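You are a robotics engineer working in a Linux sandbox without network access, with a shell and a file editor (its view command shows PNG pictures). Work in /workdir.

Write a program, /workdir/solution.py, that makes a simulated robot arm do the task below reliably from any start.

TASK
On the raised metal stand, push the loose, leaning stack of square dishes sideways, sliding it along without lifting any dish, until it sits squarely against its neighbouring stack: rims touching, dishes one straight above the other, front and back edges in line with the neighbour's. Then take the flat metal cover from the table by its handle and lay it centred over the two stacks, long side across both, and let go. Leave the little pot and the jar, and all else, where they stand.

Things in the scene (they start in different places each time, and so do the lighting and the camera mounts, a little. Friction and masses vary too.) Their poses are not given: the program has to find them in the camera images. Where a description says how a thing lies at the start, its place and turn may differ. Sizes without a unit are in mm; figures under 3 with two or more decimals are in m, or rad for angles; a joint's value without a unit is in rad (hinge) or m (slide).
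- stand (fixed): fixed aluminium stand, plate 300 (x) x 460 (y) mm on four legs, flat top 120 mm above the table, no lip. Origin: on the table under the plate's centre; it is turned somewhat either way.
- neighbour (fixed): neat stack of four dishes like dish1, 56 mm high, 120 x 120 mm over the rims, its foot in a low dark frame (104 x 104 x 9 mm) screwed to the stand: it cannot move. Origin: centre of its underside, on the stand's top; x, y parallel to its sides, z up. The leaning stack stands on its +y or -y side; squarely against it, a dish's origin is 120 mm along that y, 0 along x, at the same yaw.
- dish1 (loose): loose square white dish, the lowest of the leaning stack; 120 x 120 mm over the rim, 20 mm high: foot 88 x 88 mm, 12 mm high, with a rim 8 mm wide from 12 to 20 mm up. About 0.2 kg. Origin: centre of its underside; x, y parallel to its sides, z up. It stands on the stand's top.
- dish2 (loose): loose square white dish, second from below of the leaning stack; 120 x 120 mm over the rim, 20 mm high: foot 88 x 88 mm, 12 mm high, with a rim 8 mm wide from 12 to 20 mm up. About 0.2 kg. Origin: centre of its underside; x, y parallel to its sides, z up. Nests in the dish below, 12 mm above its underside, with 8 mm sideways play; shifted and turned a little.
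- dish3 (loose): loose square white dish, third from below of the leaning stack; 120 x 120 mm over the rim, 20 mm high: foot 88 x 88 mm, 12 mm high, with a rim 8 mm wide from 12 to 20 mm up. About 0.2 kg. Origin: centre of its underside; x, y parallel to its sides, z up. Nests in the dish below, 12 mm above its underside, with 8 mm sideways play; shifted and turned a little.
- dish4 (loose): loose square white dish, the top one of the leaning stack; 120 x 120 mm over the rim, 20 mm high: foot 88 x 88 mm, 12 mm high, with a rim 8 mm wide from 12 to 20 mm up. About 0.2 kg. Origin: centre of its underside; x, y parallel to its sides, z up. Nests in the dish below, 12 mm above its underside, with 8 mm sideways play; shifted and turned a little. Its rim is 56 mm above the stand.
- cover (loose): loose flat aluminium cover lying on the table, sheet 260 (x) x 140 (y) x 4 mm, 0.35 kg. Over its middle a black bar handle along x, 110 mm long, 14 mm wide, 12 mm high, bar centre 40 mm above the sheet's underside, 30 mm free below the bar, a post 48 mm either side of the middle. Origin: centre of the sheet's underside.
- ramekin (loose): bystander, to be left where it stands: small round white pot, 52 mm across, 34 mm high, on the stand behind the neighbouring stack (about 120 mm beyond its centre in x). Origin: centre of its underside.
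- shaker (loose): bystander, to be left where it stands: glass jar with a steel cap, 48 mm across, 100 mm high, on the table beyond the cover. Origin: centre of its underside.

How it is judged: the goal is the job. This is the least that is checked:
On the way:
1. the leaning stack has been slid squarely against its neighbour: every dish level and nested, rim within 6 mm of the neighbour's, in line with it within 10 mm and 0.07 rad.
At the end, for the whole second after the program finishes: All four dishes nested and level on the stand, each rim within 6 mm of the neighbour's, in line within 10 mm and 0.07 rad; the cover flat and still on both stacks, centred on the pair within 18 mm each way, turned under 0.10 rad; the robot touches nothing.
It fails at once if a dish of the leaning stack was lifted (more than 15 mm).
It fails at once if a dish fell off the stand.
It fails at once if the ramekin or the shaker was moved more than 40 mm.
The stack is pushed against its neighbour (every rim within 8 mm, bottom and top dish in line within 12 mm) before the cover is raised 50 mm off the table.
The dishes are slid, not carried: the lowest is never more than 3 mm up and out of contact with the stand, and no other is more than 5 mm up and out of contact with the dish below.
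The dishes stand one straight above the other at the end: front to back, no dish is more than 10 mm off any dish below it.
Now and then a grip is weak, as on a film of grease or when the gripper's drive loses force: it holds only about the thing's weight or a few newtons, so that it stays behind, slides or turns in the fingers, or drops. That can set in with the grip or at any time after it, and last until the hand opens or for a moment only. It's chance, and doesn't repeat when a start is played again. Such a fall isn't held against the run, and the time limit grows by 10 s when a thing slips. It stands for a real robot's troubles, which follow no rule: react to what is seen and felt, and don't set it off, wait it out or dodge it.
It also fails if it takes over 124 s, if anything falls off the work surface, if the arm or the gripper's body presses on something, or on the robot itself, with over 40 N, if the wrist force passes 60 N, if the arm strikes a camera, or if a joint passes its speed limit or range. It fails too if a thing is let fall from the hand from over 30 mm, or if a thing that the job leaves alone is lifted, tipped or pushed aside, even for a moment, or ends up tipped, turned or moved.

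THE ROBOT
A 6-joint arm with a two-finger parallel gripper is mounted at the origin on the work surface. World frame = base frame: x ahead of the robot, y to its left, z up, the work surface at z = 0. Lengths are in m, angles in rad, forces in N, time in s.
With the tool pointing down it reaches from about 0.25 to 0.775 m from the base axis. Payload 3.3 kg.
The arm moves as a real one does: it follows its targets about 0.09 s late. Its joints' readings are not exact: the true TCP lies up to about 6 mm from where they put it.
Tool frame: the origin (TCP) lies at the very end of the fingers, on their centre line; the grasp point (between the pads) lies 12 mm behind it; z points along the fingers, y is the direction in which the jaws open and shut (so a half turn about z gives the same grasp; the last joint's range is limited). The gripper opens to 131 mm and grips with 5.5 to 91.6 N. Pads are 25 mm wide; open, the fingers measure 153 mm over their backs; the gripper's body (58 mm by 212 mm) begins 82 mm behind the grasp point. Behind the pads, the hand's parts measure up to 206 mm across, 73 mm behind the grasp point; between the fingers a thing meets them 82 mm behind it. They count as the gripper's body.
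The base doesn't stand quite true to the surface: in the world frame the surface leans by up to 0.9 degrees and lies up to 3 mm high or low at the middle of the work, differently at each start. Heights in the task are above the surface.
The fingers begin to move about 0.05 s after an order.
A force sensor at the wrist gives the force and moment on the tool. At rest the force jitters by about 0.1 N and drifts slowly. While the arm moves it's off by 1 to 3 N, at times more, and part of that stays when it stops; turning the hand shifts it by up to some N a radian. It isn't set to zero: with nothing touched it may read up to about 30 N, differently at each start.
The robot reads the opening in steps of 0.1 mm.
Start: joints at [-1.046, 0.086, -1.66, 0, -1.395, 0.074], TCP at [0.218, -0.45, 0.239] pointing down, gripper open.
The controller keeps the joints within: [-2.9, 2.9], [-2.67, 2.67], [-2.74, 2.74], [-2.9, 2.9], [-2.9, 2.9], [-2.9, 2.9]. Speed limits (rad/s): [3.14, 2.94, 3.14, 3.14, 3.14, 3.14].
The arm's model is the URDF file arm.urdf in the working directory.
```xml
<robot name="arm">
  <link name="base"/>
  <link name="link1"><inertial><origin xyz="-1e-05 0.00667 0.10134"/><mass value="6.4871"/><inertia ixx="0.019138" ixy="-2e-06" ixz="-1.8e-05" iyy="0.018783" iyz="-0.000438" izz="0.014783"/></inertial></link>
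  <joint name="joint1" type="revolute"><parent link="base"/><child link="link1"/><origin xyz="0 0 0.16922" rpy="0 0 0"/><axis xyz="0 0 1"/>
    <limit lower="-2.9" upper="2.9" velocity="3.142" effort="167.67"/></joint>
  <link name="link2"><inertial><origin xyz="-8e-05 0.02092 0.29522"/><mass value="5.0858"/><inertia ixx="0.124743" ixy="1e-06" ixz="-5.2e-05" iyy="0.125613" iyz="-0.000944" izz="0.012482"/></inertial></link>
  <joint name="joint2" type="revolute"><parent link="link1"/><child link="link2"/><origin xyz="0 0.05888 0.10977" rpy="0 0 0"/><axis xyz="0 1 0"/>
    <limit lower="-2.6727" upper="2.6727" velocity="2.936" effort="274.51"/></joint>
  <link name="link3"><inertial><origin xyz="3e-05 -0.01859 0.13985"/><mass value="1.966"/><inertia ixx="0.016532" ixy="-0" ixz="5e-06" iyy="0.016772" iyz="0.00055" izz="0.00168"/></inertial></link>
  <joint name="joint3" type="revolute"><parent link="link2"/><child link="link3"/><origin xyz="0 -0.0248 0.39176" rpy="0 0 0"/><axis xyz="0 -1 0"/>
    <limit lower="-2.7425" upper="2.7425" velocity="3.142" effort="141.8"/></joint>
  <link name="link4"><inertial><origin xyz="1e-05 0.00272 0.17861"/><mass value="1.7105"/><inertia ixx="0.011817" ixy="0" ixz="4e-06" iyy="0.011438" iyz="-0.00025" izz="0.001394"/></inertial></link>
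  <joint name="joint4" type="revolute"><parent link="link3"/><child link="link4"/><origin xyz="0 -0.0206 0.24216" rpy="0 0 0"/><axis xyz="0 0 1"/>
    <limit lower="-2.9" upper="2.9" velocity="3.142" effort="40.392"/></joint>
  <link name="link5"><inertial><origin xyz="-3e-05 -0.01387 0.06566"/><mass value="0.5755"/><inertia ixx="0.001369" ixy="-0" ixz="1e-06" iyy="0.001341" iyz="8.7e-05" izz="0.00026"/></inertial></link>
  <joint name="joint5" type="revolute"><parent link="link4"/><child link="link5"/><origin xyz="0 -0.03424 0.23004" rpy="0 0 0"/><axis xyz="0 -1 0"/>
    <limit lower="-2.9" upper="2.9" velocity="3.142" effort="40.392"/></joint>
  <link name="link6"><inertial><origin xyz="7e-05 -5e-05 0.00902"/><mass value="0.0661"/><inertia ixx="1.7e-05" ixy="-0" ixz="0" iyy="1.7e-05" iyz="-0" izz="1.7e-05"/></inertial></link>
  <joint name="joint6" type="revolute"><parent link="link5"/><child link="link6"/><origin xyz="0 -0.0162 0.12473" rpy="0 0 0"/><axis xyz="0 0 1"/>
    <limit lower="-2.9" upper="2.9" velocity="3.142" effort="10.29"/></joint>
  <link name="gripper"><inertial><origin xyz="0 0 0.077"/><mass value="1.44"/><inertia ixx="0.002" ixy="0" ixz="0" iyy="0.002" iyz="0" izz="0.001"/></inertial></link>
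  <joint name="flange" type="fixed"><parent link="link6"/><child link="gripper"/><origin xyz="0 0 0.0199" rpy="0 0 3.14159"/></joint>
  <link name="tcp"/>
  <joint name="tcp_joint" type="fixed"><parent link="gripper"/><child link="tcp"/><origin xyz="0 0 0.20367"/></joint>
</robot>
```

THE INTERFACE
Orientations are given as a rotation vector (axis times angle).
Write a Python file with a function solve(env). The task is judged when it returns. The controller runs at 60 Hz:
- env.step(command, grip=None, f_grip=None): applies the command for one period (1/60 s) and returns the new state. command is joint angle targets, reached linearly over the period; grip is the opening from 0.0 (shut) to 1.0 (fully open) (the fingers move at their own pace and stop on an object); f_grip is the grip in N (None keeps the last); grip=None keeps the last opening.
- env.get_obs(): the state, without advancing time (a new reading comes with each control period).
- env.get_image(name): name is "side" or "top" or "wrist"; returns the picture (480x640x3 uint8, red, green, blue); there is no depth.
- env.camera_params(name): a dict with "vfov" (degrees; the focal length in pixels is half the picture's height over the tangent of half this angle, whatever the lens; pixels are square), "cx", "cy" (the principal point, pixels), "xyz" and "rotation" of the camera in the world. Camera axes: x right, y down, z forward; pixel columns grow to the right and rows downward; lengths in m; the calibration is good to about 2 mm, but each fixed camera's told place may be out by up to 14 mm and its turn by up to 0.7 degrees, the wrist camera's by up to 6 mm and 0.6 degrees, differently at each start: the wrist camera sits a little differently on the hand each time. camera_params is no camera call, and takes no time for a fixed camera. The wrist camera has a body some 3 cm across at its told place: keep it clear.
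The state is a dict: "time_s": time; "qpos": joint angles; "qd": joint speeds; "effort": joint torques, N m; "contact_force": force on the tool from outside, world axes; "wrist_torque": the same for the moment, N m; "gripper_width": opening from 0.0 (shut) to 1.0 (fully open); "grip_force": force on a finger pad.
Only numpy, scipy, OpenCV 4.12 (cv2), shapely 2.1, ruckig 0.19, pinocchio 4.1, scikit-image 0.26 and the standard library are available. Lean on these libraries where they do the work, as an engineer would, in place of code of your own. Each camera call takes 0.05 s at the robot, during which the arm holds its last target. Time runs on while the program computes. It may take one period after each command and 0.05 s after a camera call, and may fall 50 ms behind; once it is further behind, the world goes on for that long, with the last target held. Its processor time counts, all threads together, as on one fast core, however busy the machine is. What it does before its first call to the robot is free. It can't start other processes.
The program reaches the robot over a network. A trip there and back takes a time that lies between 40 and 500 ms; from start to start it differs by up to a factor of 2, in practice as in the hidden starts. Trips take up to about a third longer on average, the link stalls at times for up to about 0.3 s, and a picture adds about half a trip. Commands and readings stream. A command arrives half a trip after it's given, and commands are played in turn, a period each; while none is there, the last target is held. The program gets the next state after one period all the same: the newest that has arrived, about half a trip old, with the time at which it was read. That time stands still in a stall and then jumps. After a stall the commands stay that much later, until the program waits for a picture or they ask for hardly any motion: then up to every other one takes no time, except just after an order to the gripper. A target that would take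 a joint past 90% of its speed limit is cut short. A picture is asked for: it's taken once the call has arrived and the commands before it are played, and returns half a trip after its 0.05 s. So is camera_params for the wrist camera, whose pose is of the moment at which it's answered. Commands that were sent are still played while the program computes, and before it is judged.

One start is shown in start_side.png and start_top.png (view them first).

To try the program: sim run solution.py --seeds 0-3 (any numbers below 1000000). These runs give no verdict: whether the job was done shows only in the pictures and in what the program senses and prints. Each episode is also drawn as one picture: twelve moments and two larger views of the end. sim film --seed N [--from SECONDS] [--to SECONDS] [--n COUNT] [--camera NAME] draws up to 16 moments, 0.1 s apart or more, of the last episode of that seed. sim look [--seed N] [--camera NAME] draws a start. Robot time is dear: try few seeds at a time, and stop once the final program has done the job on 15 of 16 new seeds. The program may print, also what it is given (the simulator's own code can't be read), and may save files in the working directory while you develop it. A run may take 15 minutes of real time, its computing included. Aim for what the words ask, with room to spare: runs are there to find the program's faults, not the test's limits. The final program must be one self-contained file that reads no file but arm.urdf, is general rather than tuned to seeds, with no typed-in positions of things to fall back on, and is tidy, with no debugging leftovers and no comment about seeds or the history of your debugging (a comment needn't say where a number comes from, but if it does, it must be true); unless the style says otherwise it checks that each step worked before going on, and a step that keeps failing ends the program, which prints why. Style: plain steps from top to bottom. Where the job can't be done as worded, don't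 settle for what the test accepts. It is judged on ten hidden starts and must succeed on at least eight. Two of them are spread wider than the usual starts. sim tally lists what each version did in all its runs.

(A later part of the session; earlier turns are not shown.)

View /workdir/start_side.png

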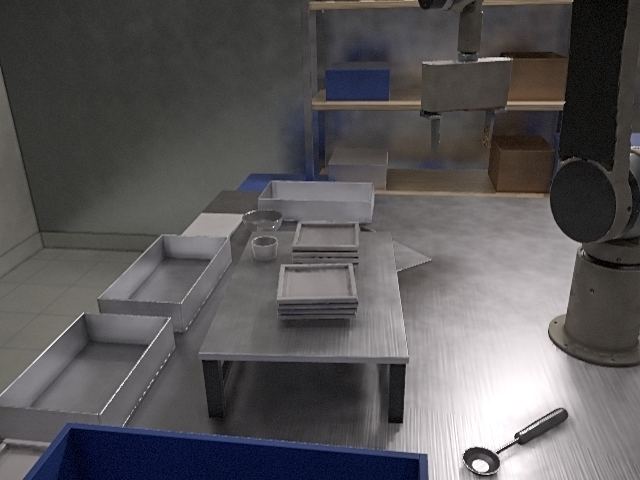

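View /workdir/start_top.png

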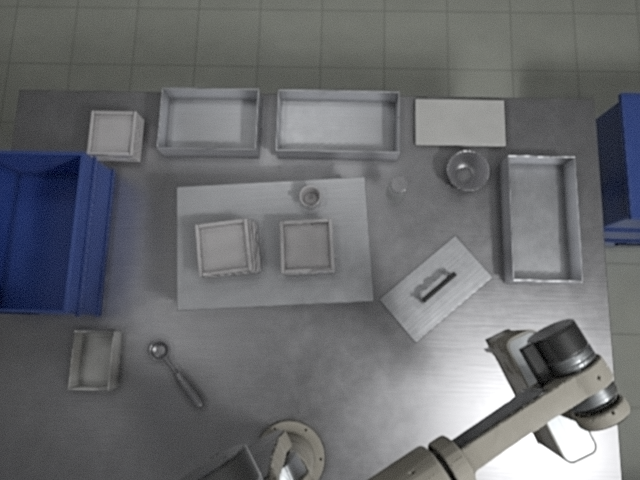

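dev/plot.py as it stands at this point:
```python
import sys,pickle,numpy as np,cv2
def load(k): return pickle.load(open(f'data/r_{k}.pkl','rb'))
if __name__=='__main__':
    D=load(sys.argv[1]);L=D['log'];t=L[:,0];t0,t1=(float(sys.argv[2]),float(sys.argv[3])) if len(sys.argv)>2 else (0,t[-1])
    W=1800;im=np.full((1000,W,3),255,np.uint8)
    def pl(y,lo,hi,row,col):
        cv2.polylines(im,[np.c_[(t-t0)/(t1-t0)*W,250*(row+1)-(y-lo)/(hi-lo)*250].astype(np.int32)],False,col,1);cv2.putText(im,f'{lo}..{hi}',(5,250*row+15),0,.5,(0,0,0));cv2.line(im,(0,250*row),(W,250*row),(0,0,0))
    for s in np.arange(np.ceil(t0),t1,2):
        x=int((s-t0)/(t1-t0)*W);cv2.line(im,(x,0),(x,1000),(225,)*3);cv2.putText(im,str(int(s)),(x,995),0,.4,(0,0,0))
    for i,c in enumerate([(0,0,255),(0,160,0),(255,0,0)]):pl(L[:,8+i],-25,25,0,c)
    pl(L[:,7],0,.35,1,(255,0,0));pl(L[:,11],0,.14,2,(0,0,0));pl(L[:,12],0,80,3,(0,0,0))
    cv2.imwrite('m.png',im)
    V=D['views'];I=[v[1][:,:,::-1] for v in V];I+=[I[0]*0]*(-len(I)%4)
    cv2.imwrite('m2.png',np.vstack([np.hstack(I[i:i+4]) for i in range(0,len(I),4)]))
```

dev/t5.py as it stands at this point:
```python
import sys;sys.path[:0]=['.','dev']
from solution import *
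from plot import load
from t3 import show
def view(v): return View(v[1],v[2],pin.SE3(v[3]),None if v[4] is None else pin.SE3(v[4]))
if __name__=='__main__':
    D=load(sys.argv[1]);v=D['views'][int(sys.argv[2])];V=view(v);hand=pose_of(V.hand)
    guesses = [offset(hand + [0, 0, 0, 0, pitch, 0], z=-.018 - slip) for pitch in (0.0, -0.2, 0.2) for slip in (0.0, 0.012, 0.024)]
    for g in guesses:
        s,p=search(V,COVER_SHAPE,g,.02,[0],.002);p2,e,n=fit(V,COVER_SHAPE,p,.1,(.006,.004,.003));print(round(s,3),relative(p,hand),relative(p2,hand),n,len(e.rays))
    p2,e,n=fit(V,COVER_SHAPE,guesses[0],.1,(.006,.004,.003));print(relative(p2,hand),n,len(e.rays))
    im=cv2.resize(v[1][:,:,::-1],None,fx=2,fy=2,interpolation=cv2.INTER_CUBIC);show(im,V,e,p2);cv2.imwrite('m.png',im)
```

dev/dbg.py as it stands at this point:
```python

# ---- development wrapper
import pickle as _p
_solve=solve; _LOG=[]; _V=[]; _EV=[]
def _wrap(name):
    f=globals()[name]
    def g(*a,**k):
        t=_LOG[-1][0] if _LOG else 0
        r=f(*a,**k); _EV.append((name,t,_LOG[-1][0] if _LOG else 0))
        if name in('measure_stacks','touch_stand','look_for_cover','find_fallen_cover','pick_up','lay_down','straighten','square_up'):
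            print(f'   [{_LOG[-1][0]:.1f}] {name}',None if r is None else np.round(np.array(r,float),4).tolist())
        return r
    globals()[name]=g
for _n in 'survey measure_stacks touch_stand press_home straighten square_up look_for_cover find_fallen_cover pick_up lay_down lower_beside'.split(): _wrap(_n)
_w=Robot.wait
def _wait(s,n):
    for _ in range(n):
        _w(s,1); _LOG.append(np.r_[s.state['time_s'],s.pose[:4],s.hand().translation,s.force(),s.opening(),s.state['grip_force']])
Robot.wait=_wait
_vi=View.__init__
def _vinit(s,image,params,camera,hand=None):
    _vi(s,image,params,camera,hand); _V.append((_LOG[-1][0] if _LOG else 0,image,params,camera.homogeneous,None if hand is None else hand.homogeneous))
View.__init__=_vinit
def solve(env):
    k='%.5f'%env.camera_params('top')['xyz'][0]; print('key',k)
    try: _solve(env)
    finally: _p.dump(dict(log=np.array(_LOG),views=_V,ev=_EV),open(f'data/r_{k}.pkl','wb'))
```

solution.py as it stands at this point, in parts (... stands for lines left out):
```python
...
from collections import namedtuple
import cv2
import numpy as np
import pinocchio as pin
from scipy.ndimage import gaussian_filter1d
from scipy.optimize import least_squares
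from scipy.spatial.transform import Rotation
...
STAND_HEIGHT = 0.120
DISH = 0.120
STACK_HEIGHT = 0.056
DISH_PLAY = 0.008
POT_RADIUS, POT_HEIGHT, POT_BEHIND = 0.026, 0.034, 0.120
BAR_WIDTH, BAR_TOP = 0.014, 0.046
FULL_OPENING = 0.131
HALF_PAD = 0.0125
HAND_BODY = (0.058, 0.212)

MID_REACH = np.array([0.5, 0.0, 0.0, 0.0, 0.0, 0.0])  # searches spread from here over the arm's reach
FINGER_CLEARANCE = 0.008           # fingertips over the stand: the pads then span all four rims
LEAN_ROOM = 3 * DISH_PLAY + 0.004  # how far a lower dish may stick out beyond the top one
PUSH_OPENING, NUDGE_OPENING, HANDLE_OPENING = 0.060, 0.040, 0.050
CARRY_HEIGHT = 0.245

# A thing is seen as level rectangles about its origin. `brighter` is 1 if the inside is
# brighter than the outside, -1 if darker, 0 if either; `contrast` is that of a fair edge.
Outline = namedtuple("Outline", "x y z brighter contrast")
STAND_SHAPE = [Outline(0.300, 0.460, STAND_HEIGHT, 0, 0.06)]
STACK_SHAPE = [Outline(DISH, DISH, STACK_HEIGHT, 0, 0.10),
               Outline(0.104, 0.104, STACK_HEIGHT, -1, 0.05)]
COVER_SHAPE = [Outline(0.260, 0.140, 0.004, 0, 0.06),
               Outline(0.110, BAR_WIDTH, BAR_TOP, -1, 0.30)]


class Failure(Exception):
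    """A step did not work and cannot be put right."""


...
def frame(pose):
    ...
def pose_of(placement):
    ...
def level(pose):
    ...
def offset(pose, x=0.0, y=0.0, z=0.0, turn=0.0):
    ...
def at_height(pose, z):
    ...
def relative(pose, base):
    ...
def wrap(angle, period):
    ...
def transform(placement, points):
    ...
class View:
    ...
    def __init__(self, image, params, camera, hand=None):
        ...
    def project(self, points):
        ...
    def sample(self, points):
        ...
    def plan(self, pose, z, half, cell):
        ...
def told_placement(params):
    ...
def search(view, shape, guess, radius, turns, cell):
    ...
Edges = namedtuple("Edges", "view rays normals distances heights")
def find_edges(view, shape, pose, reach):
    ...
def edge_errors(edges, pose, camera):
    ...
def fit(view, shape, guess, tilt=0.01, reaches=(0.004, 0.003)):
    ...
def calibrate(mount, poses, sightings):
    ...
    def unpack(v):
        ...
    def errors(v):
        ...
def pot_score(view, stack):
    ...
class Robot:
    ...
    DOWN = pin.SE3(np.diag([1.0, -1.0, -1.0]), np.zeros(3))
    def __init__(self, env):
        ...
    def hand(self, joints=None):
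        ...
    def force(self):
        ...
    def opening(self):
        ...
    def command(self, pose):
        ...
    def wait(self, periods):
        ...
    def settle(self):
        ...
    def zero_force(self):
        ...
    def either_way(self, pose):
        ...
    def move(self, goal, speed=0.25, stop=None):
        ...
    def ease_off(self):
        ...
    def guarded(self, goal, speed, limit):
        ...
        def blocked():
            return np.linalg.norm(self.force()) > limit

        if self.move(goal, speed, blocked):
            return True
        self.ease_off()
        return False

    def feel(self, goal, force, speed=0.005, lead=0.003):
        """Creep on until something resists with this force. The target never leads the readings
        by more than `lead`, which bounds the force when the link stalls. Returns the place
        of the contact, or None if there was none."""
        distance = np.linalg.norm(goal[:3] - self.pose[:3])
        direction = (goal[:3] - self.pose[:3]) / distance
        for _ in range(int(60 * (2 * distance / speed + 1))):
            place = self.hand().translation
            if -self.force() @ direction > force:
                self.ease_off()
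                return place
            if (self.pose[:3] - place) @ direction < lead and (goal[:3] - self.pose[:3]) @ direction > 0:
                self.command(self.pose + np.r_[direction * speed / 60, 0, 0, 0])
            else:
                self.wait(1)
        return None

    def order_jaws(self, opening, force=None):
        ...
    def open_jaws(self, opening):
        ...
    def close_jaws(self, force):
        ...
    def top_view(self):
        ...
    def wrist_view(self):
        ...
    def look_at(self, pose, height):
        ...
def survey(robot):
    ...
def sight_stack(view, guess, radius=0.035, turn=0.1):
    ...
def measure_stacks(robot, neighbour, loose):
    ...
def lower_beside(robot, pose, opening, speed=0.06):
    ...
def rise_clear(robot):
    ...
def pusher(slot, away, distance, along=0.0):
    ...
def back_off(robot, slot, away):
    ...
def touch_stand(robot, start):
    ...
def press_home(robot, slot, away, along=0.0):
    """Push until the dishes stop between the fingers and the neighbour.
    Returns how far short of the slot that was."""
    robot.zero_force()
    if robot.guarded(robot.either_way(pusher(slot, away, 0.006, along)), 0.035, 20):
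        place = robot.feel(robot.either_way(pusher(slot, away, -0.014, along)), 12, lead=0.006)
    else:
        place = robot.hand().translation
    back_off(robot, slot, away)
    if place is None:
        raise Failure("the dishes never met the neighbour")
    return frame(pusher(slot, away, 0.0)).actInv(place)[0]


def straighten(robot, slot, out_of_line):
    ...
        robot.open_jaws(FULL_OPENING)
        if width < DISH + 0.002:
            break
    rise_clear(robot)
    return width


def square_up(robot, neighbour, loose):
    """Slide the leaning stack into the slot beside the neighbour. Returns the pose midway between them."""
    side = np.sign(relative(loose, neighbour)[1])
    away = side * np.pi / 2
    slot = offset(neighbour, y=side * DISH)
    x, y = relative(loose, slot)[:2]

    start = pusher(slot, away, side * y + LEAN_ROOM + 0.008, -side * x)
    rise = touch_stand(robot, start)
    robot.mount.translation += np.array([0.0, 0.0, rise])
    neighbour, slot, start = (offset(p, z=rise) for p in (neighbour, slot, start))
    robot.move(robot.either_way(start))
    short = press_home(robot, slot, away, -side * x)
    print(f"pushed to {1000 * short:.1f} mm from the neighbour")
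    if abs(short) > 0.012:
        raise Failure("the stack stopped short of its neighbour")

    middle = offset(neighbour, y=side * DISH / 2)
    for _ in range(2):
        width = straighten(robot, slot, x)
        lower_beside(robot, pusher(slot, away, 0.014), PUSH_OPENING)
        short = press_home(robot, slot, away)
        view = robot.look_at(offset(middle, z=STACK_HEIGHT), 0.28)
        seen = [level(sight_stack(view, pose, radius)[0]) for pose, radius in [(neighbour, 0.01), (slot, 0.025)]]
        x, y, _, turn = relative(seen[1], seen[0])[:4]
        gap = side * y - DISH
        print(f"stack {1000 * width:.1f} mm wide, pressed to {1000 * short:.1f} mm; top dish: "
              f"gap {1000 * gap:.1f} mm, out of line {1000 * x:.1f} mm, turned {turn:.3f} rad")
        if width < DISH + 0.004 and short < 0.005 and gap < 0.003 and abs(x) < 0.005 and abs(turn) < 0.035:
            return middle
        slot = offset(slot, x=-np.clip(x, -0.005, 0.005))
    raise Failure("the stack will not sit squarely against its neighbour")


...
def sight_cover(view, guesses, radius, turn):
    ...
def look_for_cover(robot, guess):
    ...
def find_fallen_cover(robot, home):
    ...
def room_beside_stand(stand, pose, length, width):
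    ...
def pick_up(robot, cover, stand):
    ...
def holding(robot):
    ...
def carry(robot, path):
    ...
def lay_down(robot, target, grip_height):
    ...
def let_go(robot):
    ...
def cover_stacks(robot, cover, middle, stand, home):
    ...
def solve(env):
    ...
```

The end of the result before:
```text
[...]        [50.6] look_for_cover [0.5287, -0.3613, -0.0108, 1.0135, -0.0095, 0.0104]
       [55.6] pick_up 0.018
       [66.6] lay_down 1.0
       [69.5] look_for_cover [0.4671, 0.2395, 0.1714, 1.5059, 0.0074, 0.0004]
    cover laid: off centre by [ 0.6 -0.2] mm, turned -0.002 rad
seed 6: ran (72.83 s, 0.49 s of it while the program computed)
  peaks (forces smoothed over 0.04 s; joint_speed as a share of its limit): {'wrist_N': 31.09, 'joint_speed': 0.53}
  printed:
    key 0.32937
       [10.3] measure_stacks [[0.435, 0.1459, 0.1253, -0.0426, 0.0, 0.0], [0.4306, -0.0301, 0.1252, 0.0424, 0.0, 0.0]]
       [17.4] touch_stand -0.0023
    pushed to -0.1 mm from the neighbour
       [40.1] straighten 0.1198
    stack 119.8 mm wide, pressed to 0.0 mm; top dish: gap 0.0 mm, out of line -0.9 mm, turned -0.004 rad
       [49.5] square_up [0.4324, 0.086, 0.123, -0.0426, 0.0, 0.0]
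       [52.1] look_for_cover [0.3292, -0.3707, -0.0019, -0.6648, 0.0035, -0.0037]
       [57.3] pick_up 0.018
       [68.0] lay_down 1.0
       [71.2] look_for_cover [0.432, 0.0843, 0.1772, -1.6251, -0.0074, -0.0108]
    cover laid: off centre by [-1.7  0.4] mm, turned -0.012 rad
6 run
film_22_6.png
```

```bash
cd /workdir; python3 dev/plot.py 0.34802 46 74; cp m.png m3.png; cat > dev/stat.py <<'E'
import sys;sys.path[:0]=['dev']
from plot import *
np.set_printoptions(precision=4,suppress=True,linewidth=170)
for k in sys.argv[1:]:
    D=load(k);L=D['log'];out=[]
    for n,a,b in D['ev']:
        if n in('touch_stand','press_home','lay_down','straighten','lower_beside'):
            m=(L[:,0]>=a)&(L[:,0]<=b+.3)
            if n=='lower_beside': m&=L[:,0]>b-.8
            out.append(f"{n[:5]}:{np.linalg.norm(L[m,8:11],axis=1).max():.0f}")
            if n=='lay_down': z=L[m,7][-1]
    print(k,*out,'z lay',round(z,4))
E
python3 dev/stat.py 0.33520 0.32143 0.33428 0.34802 0.32827 0.32937; sim film --seed 6 --from 17 --to 47 --n 16 --camera wrist
```

View /workdir/m3.png

```text
0.33520 lower:1 touch:18 press:18 lower:1 lower:1 lower:1 strai:14 lower:2 press:20 lay_d:19 z lay 0.1914
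0.32143 lower:1 touch:14 press:19 lower:1 lower:1 lower:1 strai:12 lower:1 press:18 lay_d:18 z lay 0.1946
0.33428 lower:1 touch:22 press:22 lower:1 lower:1 lower:1 strai:11 lower:1 press:18 lay_d:24 z lay 0.1919
0.34802 lower:1 touch:13 press:18 lower:1 lower:1 lower:1 strai:9 lower:1 press:18 lay_d:23 z lay 0.1916
0.32827 lower:1 touch:27 press:27 lower:1 lower:1 lower:1 strai:6 lower:1 press:19 lay_d:19 z lay 0.1909
0.32937 lower:1 touch:31 press:31 lower:1 lower:1 lower:0 strai:7 lower:1 press:23 lay_d:25 z lay 0.192
picture: /workdir/pics/part_0_6.png
```

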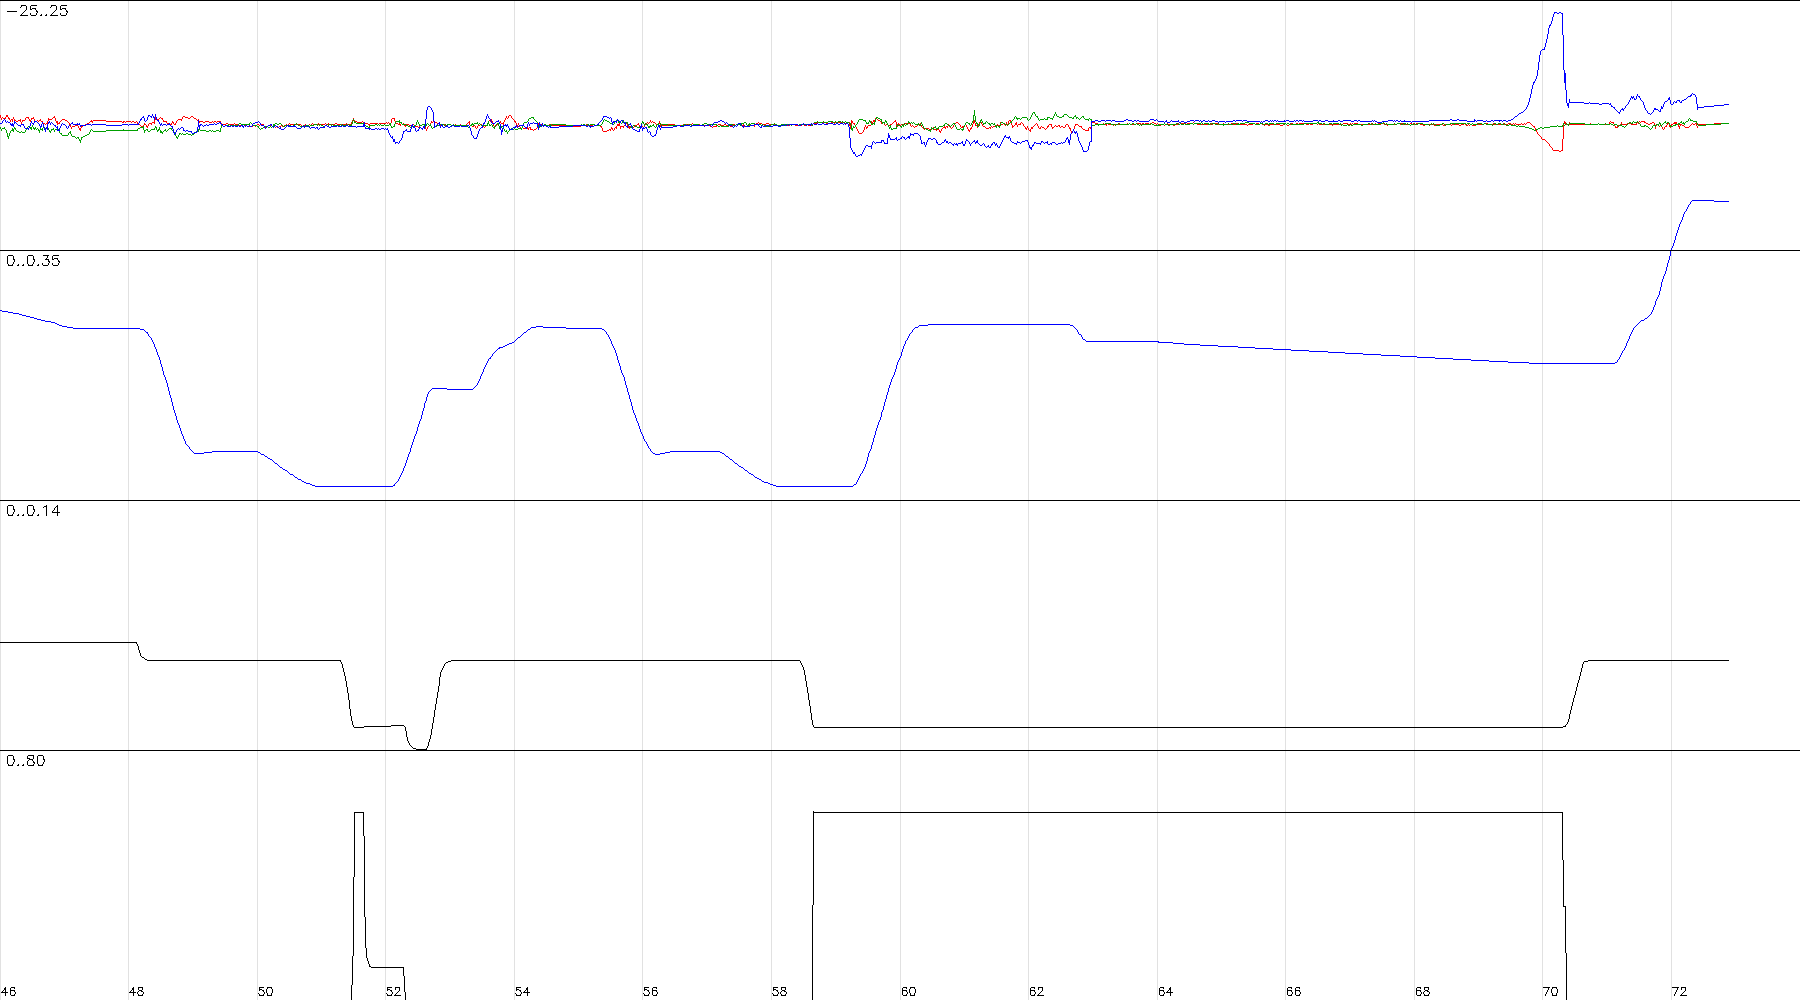

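```bash
cd /workdir; cat > dev/drop.py <<'E'

# ---- development only: let the cover go once on the way
_DROP={'0.33075':-.14,'0.33520':-.225,'0.32827':-.15,'0.32143':-.19}
_st={}
_sv=survey
def survey(r):
    out=_sv(r); _st['stand']=out[0]; _st['key']='%.5f'%r.env.camera_params('top')['xyz'][0]; return out
_h=holding
def holding(r):
    if 'done' not in _st and r.pose[2]>.23 and relative(r.pose,_st['stand'])[1]>_DROP.get(_st['key'],-.17)-.04:
        _st['done']=1; print('DROP',r.state['time_s'],r.pose.round(3)); r.order_jaws(.03); 
        _st['n']=0
    if _st.get('n',99)<99:
        _st['n']+=1
        if _st['n']==12: r.order_jaws(0.0)
    return _h(r)
E
cat > dev/dropdata.py <<'E'
def find_fallen_cover(robot,home):
    p=robot.pose.copy(); robot.open_jaws(FULL_OPENING)
    robot.move(at_height(level(p),.33)); robot.move(at_height(home,.3)); v=robot.top_view()
    robot.look_at(at_height(p,.12),.45); robot.look_at(offset(at_height(p,.12),y=.1),.45)
    raise Failure('data')
E
cat solution.py dev/dbg.py dev/drop.py dev/dropdata.py > dev/run.py; cp data/r_0.32827.pkl data/r_s5.pkl; cp data/r_0.33520.pkl data/r_s1.pkl;  cp data/r_0.33075.pkl data/r_s0.pkl; sim run dev/run.py --seeds 0,1,5 | grep -v '^       \['
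```

```text
seed 0: ran (65.29 s, 0.46 s of it while the program computed)
  peaks (forces smoothed over 0.04 s; joint_speed as a share of its limit): {'wrist_N': 18.0, 'joint_speed': 0.53}
  printed:
    key 0.33075
    pushed to 0.0 mm from the neighbour
    stack 119.8 mm wide, pressed to 0.0 mm; top dish: gap -0.1 mm, out of line -0.6 mm, turned -0.001 rad
    DROP 53.8583 [ 0.422 -0.082  0.245  1.007  0.     0.   ]
    the cover slipped out of the hand
    stopped: data
seed 1: ran (65.41 s, 0.47 s of it while the program computed)
  peaks (forces smoothed over 0.04 s; joint_speed as a share of its limit): {'wrist_N': 19.56, 'joint_speed': 0.54}
  printed:
    key 0.33520
    pushed to 0.0 mm from the neighbour
    stack 119.8 mm wide, pressed to 0.1 mm; top dish: gap -1.1 mm, out of line -1.1 mm, turned -0.004 rad
    DROP 54.3 [ 0.406 -0.208  0.245  0.955  0.     0.   ]
    the cover slipped out of the hand
    stopped: data
seed 5: ran (71.11 s, 0.47 s of it while the program computed)
  peaks (forces smoothed over 0.04 s; joint_speed as a share of its limit): {'wrist_N': 26.46, 'joint_speed': 0.53}
  printed:
    key 0.32827
    pushed to 0.1 mm from the neighbour
    stack 119.8 mm wide, pressed to 0.0 mm; top dish: gap -0.4 mm, out of line -0.1 mm, turned 0.002 rad
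    DROP 57.4333 [0.49  0.02  0.245 1.328 0.    0.   ]
    the cover slipped out of the hand
    stopped: data
seed 0 drawn, picture: /workdir/pics/film_25_0.png
seed 1 drawn, picture: /workdir/pics/film_25_1.png
seed 5 drawn, picture: /workdir/pics/film_25_5.png
3 run
```

```bash
cd /workdir; for k in 0.33075 0.33520 0.32827; do cp data/r_$k.pkl data/r_d$k.pkl; done; python3 -c "
import sys;sys.path[:0]=['dev']
from plot import *
R=[]
for k,s in zip('0.33075 0.33520 0.32827'.split(),(0,1,5)):
    V=load(k)['views'];f=cv2.imread(f'pics/film_25_{s}.png')[450:675,900:]
    R.append(np.hstack([v[1][:,:,::-1] for v in V[-3:]]+[cv2.resize(f,(640,480))]))
cv2.imwrite('m.png',np.vstack(R))"
```

View /workdir/m.png

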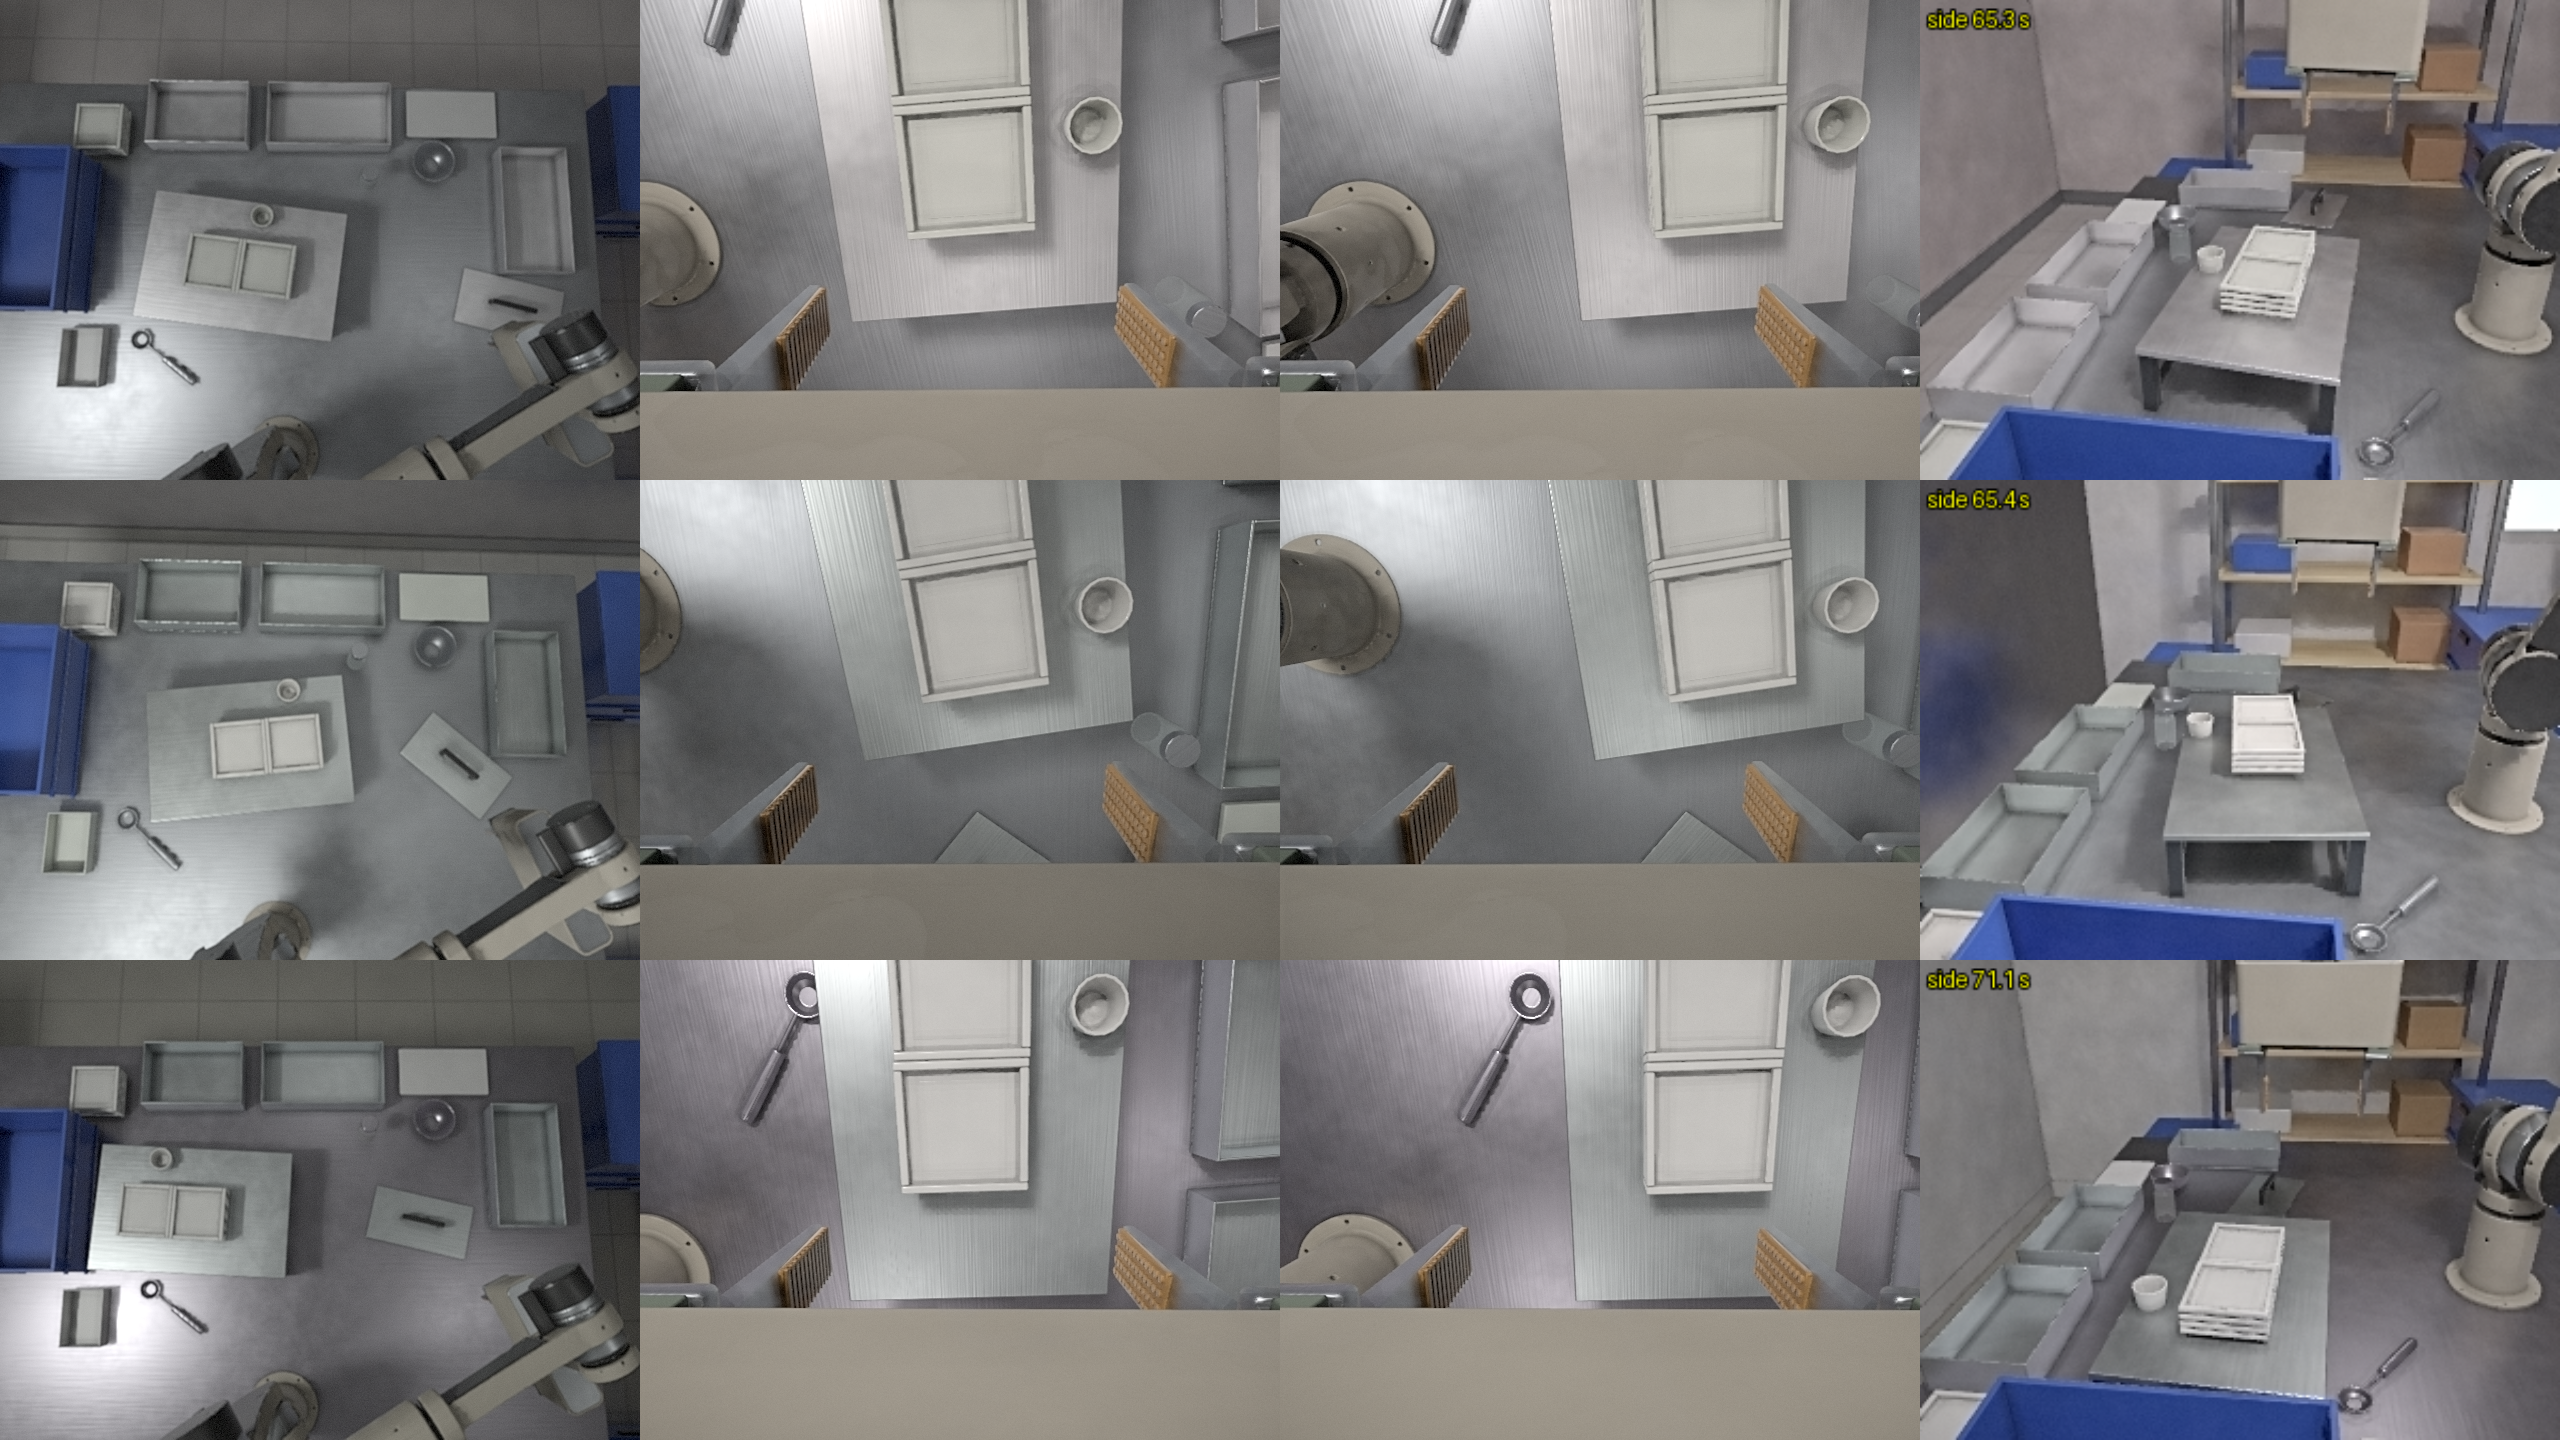

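```bash
cd /workdir; cat > dev/t6.py <<'E'
from t5 import *
import solution as S
for k,z in [('s0',.1252),('s1',.1206),('0.32143',.1237),('0.33428',.1183),('0.34802',.1213),('s5',.1203),('0.32937',.123)]:
    D=load(k)
    for vi,zz in((5,0),(-1,z+.056)):
        V=view(D['views'][vi]);h=pose_of(V.hand);g=at_height(offset(level(h),x=.068),zz);o=[]
        for sh in ([Outline(.26,.14,.004,0,.06),Outline(.11,.014,.046,-1,.3)],[Outline(.259,.139,.004,0,.06),Outline(.109,.013,.046,-1,.3)]):
            s,p=search(V,sh,g,.05,np.arange(-.12,.13,.03),.002);p,e,n=fit(V,sh,p,.1,(.006,.004,.003));o+=[round(s,2),round(p[2]-zz,4),p[4:],n,len(e.rays),'|']
        print(k,vi,*o)
E
python3 dev/t6.py
```

```bash
cd /workdir; python3 - <<'E'
s=open('solution.py').read()
a=s.index('def square_up')
s=s[:a]+'''def slot_beside(neighbour, side):
    return offset(neighbour, y=side * DISH)


def push_along(robot, neighbour, loose, side):
    """Feel the stand's height, then slide the leaning stack up against its neighbour.
    Returns the neighbour's pose at the felt height."""
    away = side * np.pi / 2
    x, y = relative(loose, slot_beside(neighbour, side))[:2]
    start = pusher(slot_beside(neighbour, side), away, side * y + LEAN_ROOM + 0.008, -side * x)
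    rise = touch_stand(robot, start)
    robot.mount.translation += np.array([0.0, 0.0, rise])
    neighbour = offset(neighbour, z=rise)
    robot.move(robot.either_way(offset(start, z=rise)))
    short = press_home(robot, slot_beside(neighbour, side), away, -side * x)
    print(f"stack pushed to {1000 * short:.1f} mm from its neighbour")
    if abs(short) > 0.012:
        raise Failure("the stack stopped short of its neighbour")
    return neighbour


def inspect_stack(robot, neighbour, side):
    """Compare the two top dishes. Returns whether they sit squarely, and how far out of line they are."""
    view = robot.look_at(offset(neighbour, y=side * DISH / 2, z=STACK_HEIGHT), 0.28)
    fixed = level(sight_stack(view, neighbour, 0.01)[0])
    x, y, _, turn = relative(level(sight_stack(view, slot_beside(neighbour, side), 0.025)[0]), fixed)[:4]
    gap = side * y - DISH
    print(f"top dish: gap {1000 * gap:.1f} mm, out of line {1000 * x:.1f} mm, turned {turn:.3f} rad")
    return gap < 0.003 and abs(x) < 0.005 and abs(turn) < 0.035, x


def square_up(robot, neighbour, side, out_of_line):
    """Straighten the stack, press it against its neighbour once more, and check it."""
    slot, away = slot_beside(neighbour, side), side * np.pi / 2
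    for _ in range(2):
        width = straighten(robot, slot, out_of_line)
        lower_beside(robot, pusher(slot, away, 0.016), PUSH_OPENING)
        short = press_home(robot, slot, away)
        print(f"stack {1000 * width:.1f} mm front to back, pressed to {1000 * short:.1f} mm from its neighbour")
        square, out_of_line = inspect_stack(robot, neighbour, side)
        if square and width < DISH + 0.004 and short < 0.005:
            return
        slot = offset(slot, x=-np.clip(out_of_line, -0.005, 0.005))
    raise Failure("the stack will not sit squarely against its neighbour")


# ---------------------------------------------------------------- the cover

def sight_cover(view, guesses):
    """The cover's pose near the best of the guesses, or None if it cannot be made out."""
    found = [search(view, COVER_SHAPE, guess, 0.05, np.arange(-0.12, 0.13, 0.04), 0.002) for guess in guesses]
    found.sort(key=lambda f: -f[0])
    pose, edges, agreeing = max((fit(view, COVER_SHAPE, pose, tilt=0.1, reaches=(0.006, 0.004, 0.003))
                                 for _, pose in found[:5]), key=lambda f: f[2])
    return pose if agreeing >= max(22, 0.8 * len(edges.rays)) else None


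def look_for_cover(robot, guess, fallen):
    """Look at the cover from close by. A fallen one may lie aslant on the stand and the dishes."""
    guess = robot.either_way(level(guess))
    view = robot.look_at(guess, 0.43)
    cover = None if fallen and not on_table(guess) else sight_cover(view, [guess])
    if cover is None:
        cover = sight_cover(view, [guess + [0, 0, z, 0, pitch, roll] for z in (-0.03, 0.0, 0.03)
                                   for pitch in (-0.4, -0.2, 0.0, 0.2, 0.4) for roll in (-0.3, 0.0, 0.3)])
    return cover


def find_fallen_cover(robot):
    """Clear the top camera's view, then try the table, the stand and the stacks as resting places."""
    robot.move(at_height(level(robot.pose), PARK[2]))
    robot.move(robot.either_way(PARK))
    view = robot.top_view()
    found = [search(view, COVER_SHAPE, at_height(MID_REACH, z), 0.7, np.arange(0, np.pi, 0.06), 0.005)
             for z in (0.0, STAND_HEIGHT + 0.015, STAND_HEIGHT + STACK_HEIGHT)]
    score, cover = max(found, key=lambda f: f[0])
    if score < 0.3 or not 0.25 < np.hypot(*cover[:2]) < 0.775:
        raise Failure("the fallen cover is not to be seen within reach")
    return cover


def on_table(cover):
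    return cover[2] < STAND_HEIGHT / 2


def room_beside_stand(stand, pose, length, width):
    """How far a rectangle at the pose stays off the stand's end."""
    corners = np.array([[x * length / 2, y * width / 2, 0] for x in (-1, 1) for y in (-1, 1)])
    return abs(transform(frame(stand).actInv(frame(pose)), corners)[:, 1]).min() - STAND_SHAPE[0].y / 2


def holding(robot):
    return robot.opening() > BAR_WIDTH / 2


def carry(robot, path):
    """Follow the path with the cover. Returns False once the jaws shut on nothing."""
    return all(robot.move(pose, 0.2, lambda: not holding(robot)) for pose in path)


def grip_handle(robot, cover, stand):
    """Returns the fingertips' height over the sheet's underside, or None if the grip is no good."""
    # A deep grip is safer, but the hand's body must pass over the stand if it overhangs it.
    depth = 0.032 if on_table(cover) and room_beside_stand(stand, cover, *HAND_BODY) < 0.012 else 0.018
    grip = robot.either_way(offset(cover, z=depth))
    robot.order_jaws(HANDLE_OPENING, 30)
    robot.move(offset(grip, z=0.05))
    robot.open_jaws(HANDLE_OPENING)
    robot.zero_force()
    if not robot.guarded(grip, 0.025, 8):
        return None
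    robot.settle()
    width = robot.close_jaws(GRIP_FORCE)
    return depth if abs(width - BAR_WIDTH) < 0.004 and robot.state["grip_force"] > GRIP_FORCE / 2 else None


def lift(robot, cover, stand):
    """Raise the cover, first drawing it clear of the stand's end. Returns False if it was lost."""
    path = [robot.pose]
    room = room_beside_stand(stand, cover, *COVER_SHAPE[0][:2])
    if on_table(cover) and room < 0.02:
        outward = frame(stand).rotation[:, 1] * np.sign(relative(cover, stand)[1])
        path.append(robot.pose + np.r_[outward * (0.02 - room) + [0, 0, 0.015], 0, 0, 0])
    path.append(at_height(level(path[-1]), CARRY_HEIGHT))
    return carry(robot, path[1:])


def lay_down(robot, target, depth):
    """Take the cover over the target and lower it until it rests. Returns False if it was lost on the way."""
    rest = robot.either_way(offset(target, z=depth))
    # The cover may have slid down to the fingertips, so feel for it from that much higher.
    if not carry(robot, [at_height(rest, CARRY_HEIGHT), offset(rest, z=BAR_TOP - depth)]):
        return False
    robot.zero_force()
    lowest = offset(rest, z=-0.010)
    place = robot.feel(lowest, 5)
    if place is not None and place[2] > rest[2] + 0.006 and holding(robot):
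        print("the cover has shifted in the hand: easing the grip to let it settle flat")
        robot.order_jaws(0.0, 15)
        robot.wait(40)
        robot.feel(lowest, 8)
    return True


def move_cover(robot, cover, target, stand):
    """Pick the cover up, lay it on the target and let go.
    Returns where it should now lie, or None if it fell."""
    depth = grip_handle(robot, cover, stand)
    if depth is None:
        print("no firm grip on the handle")
        place = cover
    elif lift(robot, cover, stand) and lay_down(robot, target, depth):
        place = target
    else:
        print("the cover slipped out of the hand")
        place = None
    robot.open_jaws(HANDLE_OPENING)
    robot.move(offset(robot.pose, z=0.06))
    return place


def lies_on(cover, target):
    x, y, z, turn, pitch, roll = relative(cover, target)
    square = abs(wrap(turn, np.pi)) < 0.04 and max(abs(pitch), abs(roll)) < 0.07
    return square and max(abs(x), abs(y)) < 0.008 and abs(z) < 0.012


def cover_stacks(robot, guess, stand, neighbour, side):
    target = offset(neighbour, y=side * DISH / 2, z=STACK_HEIGHT, turn=np.pi / 2)
    table_place, dishes_struck = guess, False
    for _ in range(8):
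        fallen = guess is None
        cover = look_for_cover(robot, find_fallen_cover(robot) if fallen else guess, fallen)
        if cover is None:
            print("the cover cannot be made out where it was expected")
            guess = None
            continue
        if lies_on(cover, target):
            x, y, _, turn = relative(cover, target)[:4]
            print(f"cover laid: off centre by {1000 * x:.1f}, {1000 * y:.1f} mm, turned {wrap(turn, np.pi):.3f} rad")
            return
        if not on_table(cover) and np.linalg.norm((cover - target)[:2]) > 0.04:
            print("the cover fell on the stand: putting it back to check the dishes")
            dishes_struck = True
            guess = move_cover(robot, cover, table_place, stand)
            continue
        if dishes_struck and on_table(cover):
            dishes_struck = False
            square, out_of_line = inspect_stack(robot, neighbour, side)
            if not square:
                square_up(robot, neighbour, side, out_of_line)
            robot.move(robot.either_way(at_height(level(cover), CARRY_HEIGHT)))
        guess = move_cover(robot, cover, target, stand)
    raise Failure("the cover could not be laid on the stacks")


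# ---------------------------------------------------------------- the job

def solve(env):
    robot = Robot(env)
    try:
        # 1. Find everything from above, then measure the stacks from close by.
        stand, rough_neighbour, loose, cover = survey(robot)
        neighbour, loose = measure_stacks(robot, rough_neighbour, loose)
        stand[:2] += neighbour[:2] - rough_neighbour[:2]
        out_of_line, along = relative(loose, neighbour)[:2]
        side = np.sign(along)

        # 2. Push the leaning stack along until it meets its neighbour.
        neighbour = push_along(robot, neighbour, loose, side)

        # 3. Bring its dishes one above the other and in line with the neighbour's.
        square_up(robot, neighbour, side, out_of_line)

        # 4. Lay the cover over both stacks.
        cover_stacks(robot, cover, stand, neighbour, side)
    except Failure as failure:
        print("stopped:", failure)
    robot.settle()
'''
s=s.replace("CARRY_HEIGHT = 0.245\n","CARRY_HEIGHT = 0.245\nGRIP_FORCE = 60\nPARK = np.array([0.25, 0.35, 0.33, 0.0, 0.0, 0.0])  # out of the top camera's way\n")
s=s.replace("speed=0.005, lead=0.003","speed=0.004, lead=0.0025").replace("12, lead=0.006","12, 0.005, 0.006")
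s=s.replace("""COVER_SHAPE = [Outline(0.260, 0.140, 0.004, 0, 0.06),
               Outline(0.110, BAR_WIDTH, BAR_TOP, -1, 0.30)]""","""COVER_SHAPE = [Outline(0.259, 0.139, 0.004, 0, 0.06),  # rounded edges make it look 1 mm smaller
               Outline(0.109, 0.013, BAR_TOP, -1, 0.30)]""")
open('solution.py','w').write(s)
d=open('dev/dbg.py').read()
d=d.replace("'pick_up','lay_down','straighten','square_up'","'grip_handle','lay_down','straighten','push_along'").replace("pick_up lay_down","grip_handle push_along lay_down")
open('dev/dbg.py','w').write(d)
d=open('dev/drop.py').read()
d=d.replace("{'0.33075':-.14,'0.33520':-.225,'0.32827':-.15,'0.32143':-.19}","{'0.33075':-.09,'0.33520':-.14,'0.32827':-.06,'0.32937':-.03}")
open('dev/drop.py','w').write(d)
E
cat solution.py dev/dbg.py dev/drop.py > dev/run.py; sim run dev/run.py --seeds 0,5,6
```

```text
s0 5 0.65 0.0017 [0.0031 0.0204] 32 32 | 0.62 0.0049 [0.0032 0.0204] 32 32 |
s0 -1 0.54 -0.0033 [0.0092 0.0098] 39 39 | 0.58 -0.0001 [0.0037 0.0104] 39 39 |
s1 5 0.56 -0.0012 [0.0222 0.0095] 32 32 | 0.55 0.0021 [0.0226 0.0093] 32 32 |
s1 -1 0.51 -0.0042 [0.0054 0.0201] 39 39 | 0.53 -0.001 [-0.0001  0.0202] 39 39 |
0.32143 5 0.54 -0.0037 [-0.0278  0.0136] 32 32 | 0.57 -0.0004 [-0.0271  0.0134] 32 32 |
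0.32143 -1 0.53 -0.0049 [0.0095 0.0109] 39 39 | 0.56 -0.0017 [0.0043 0.0109] 39 39 |
0.33428 5 0.61 -0.0034 [-0.0113  0.0203] 32 32 | 0.62 -0.0001 [-0.0109  0.0203] 32 32 |
0.33428 -1 0.55 -0.0033 [0.0041 0.018 ] 39 39 | 0.55 -0.0001 [-0.0013  0.0178] 39 39 |
0.34802 5 0.63 0.0004 [ 0.0212 -0.0039] 37 37 | 0.61 0.0037 [ 0.0144 -0.0038] 37 37 |
0.34802 -1 0.54 -0.0026 [-0.0083 -0.0086] 39 39 | 0.55 0.0006 [-0.0134 -0.0092] 39 39 |
s5 5 0.53 -0.0108 [-0.0095  0.0104] 38 38 | 0.57 -0.0075 [-0.0149  0.0103] 38 38 |
s5 -1 0.55 -0.005 [0.0074 0.0004] 39 39 | 0.56 -0.0016 [0.0012 0.0001] 39 39 |
0.32937 5 0.61 -0.0019 [ 0.0035 -0.0037] 32 32 | 0.59 0.0014 [ 0.0038 -0.0038] 32 32 |
0.32937 -1 0.54 -0.0018 [-0.0073 -0.0108] 37 39 | 0.54 0.0014 [-0.0115 -0.0157] 33 37 |
```

```text
seed 0: ran (107.28 s, 1.77 s of it while the program computed)
  peaks (forces smoothed over 0.04 s; joint_speed as a share of its limit): {'wrist_N': 19.69, 'joint_speed': 0.56}
  printed:
    key 0.33075
       [9.0] measure_stacks [[0.4281, 0.0311, 0.1219, -0.1184, 0.0, 0.0], [0.4457, 0.2033, 0.1258, -0.2403, 0.0, 0.0]]
       [15.1] touch_stand 0.0034
    stack pushed to 0.0 mm from its neighbour
       [21.1] push_along [0.4281, 0.0311, 0.1252, -0.1184, 0.0, 0.0]
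       [37.1] straighten 0.1198
    stack 119.8 mm front to back, pressed to 0.0 mm from its neighbour
    top dish: gap 0.2 mm, out of line -0.5 mm, turned 0.000 rad
       [48.4] look_for_cover [0.3981, -0.3977, 0.0047, 0.1947, 0.002, 0.0217]
       [52.6] grip_handle 0.018
    DROP 55.4417 [ 0.426 -0.032  0.245  1.138  0.     0.   ]
       [56.1] lay_down 0.0
    the cover slipped out of the hand
       [59.9] find_fallen_cover [0.4354, -0.0213, 0.176, 1.26, 0.0, 0.0]
       [64.1] look_for_cover [0.4252, -0.0221, 0.182, 1.255, -0.0263, 0.0121]
    the cover fell on the stand: putting it back to check the dishes
       [69.0] grip_handle 0.018
       [80.0] lay_down 1.0
       [82.7] look_for_cover [0.4044, -0.3935, 0.0041, 0.1985, 0.0008, 0.0243]
    top dish: gap -0.3 mm, out of line -0.1 mm, turned -0.002 rad
       [91.9] grip_handle 0.018
       [103.0] lay_down 1.0
       [105.8] look_for_cover [0.434, 0.0913, 0.1814, 1.4538, 0.0029, 0.0086]
    cover laid: off centre by 0.5, 1.3 mm, turned 0.001 rad
seed 5: ran (90.79 s, 1.21 s of it while the program computed)
  peaks (forces smoothed over 0.04 s; joint_speed as a share of its limit): {'wrist_N': 23.1, 'joint_speed': 0.53}
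  printed:
    key 0.32827
       [10.8] measure_stacks [[0.4707, 0.2989, 0.1192, -0.0633, 0.0, 0.0], [0.4485, 0.1627, 0.1182, -0.1173, 0.0, 0.0]]
       [17.2] touch_stand 0.0012
    stack pushed to 0.2 mm from its neighbour
       [22.1] push_along [0.4707, 0.2989, 0.1203, -0.0633, 0.0, 0.0]
       [38.6] straighten 0.1198
    stack 119.8 mm front to back, pressed to 0.1 mm from its neighbour
    top dish: gap -0.3 mm, out of line -0.9 mm, turned 0.000 rad
       [51.1] look_for_cover [0.5289, -0.3608, -0.0077, 1.013, -0.0134, 0.0106]
       [55.8] grip_handle 0.018
    DROP 59.0 [0.481 0.106 0.245 1.398 0.    0.   ]
       [59.7] lay_down 0.0
    the cover slipped out of the hand
       [63.6] find_fallen_cover [0.4369, -0.3895, 0.0, 1.8, 0.0, 0.0]
       [68.4] look_for_cover [0.4361, -0.3979, -0.008, -1.3669, 0.0266, 0.0027]
       [73.0] grip_handle 0.018
       [86.3] lay_down 1.0
       [89.2] look_for_cover [0.4675, 0.2394, 0.1736, -1.6397, 0.005, 0.0042]
    cover laid: off centre by 0.4, -0.5 mm, turned -0.006 rad
seed 6: stopped at 124.01 s: out of time (124.01 s, 1.92 s of it while the program computed)
  peaks (forces smoothed over 0.04 s; joint_speed as a share of its limit): {'wrist_N': 22.4, 'joint_speed': 0.53}
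  printed:
    key 0.32937
       [10.4] measure_stacks [[0.435, 0.1458, 0.1252, -0.0414, 0.0, 0.0], [0.4306, -0.0302, 0.1252, 0.0422, 0.0, 0.0]]
       [18.1] touch_stand -0.0022
    stack pushed to -0.3 mm from its neighbour
       [24.6] push_along [0.435, 0.1458, 0.123, -0.0414, 0.0, 0.0]
       [40.7] straighten 0.1198
    stack 119.8 mm front to back, pressed to -0.2 mm from its neighbour
    top dish: gap -0.3 mm, out of line 0.0 mm, turned 0.001 rad
       [52.1] look_for_cover [0.3292, -0.3708, 0.0012, -0.6651, 0.0038, -0.0038]
       [56.8] grip_handle 0.018
    DROP 59.5333 [ 0.409 -0.017  0.245 -1.399  0.     0.   ]
       [60.3] lay_down 0.0
    the cover slipped out of the hand
       [63.6] find_fallen_cover [0.399, 0.004, 0.176, 1.68, 0.0, 0.0]
       [67.3] look_for_cover [0.4016, 0.0002, 0.1811, -1.4783, -0.0022, -0.01]
    the cover fell on the stand: putting it back to check the dishes
       [72.5] grip_handle 0.018
       [83.0] lay_down 1.0
       [86.0] look_for_cover [0.3306, -0.3707, 0.0013, -0.6701, 0.0013, -0.005]
    top dish: gap 6.6 mm, out of line -3.6 mm, turned -0.073 rad
       [104.2] straighten 0.1198
    stack 119.8 mm front to back, pressed to -0.2 mm from its neighbour
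    top dish: gap -0.0 mm, out of line -1.8 mm, turned 0.001 rad
       [119.5] grip_handle 0.018
seed 0 drawn, picture: /workdir/pics/film_28_0.png
seed 5 drawn, picture: /workdir/pics/film_28_5.png
seed 6 drawn, picture: /workdir/pics/film_28_6.png
3 run
```

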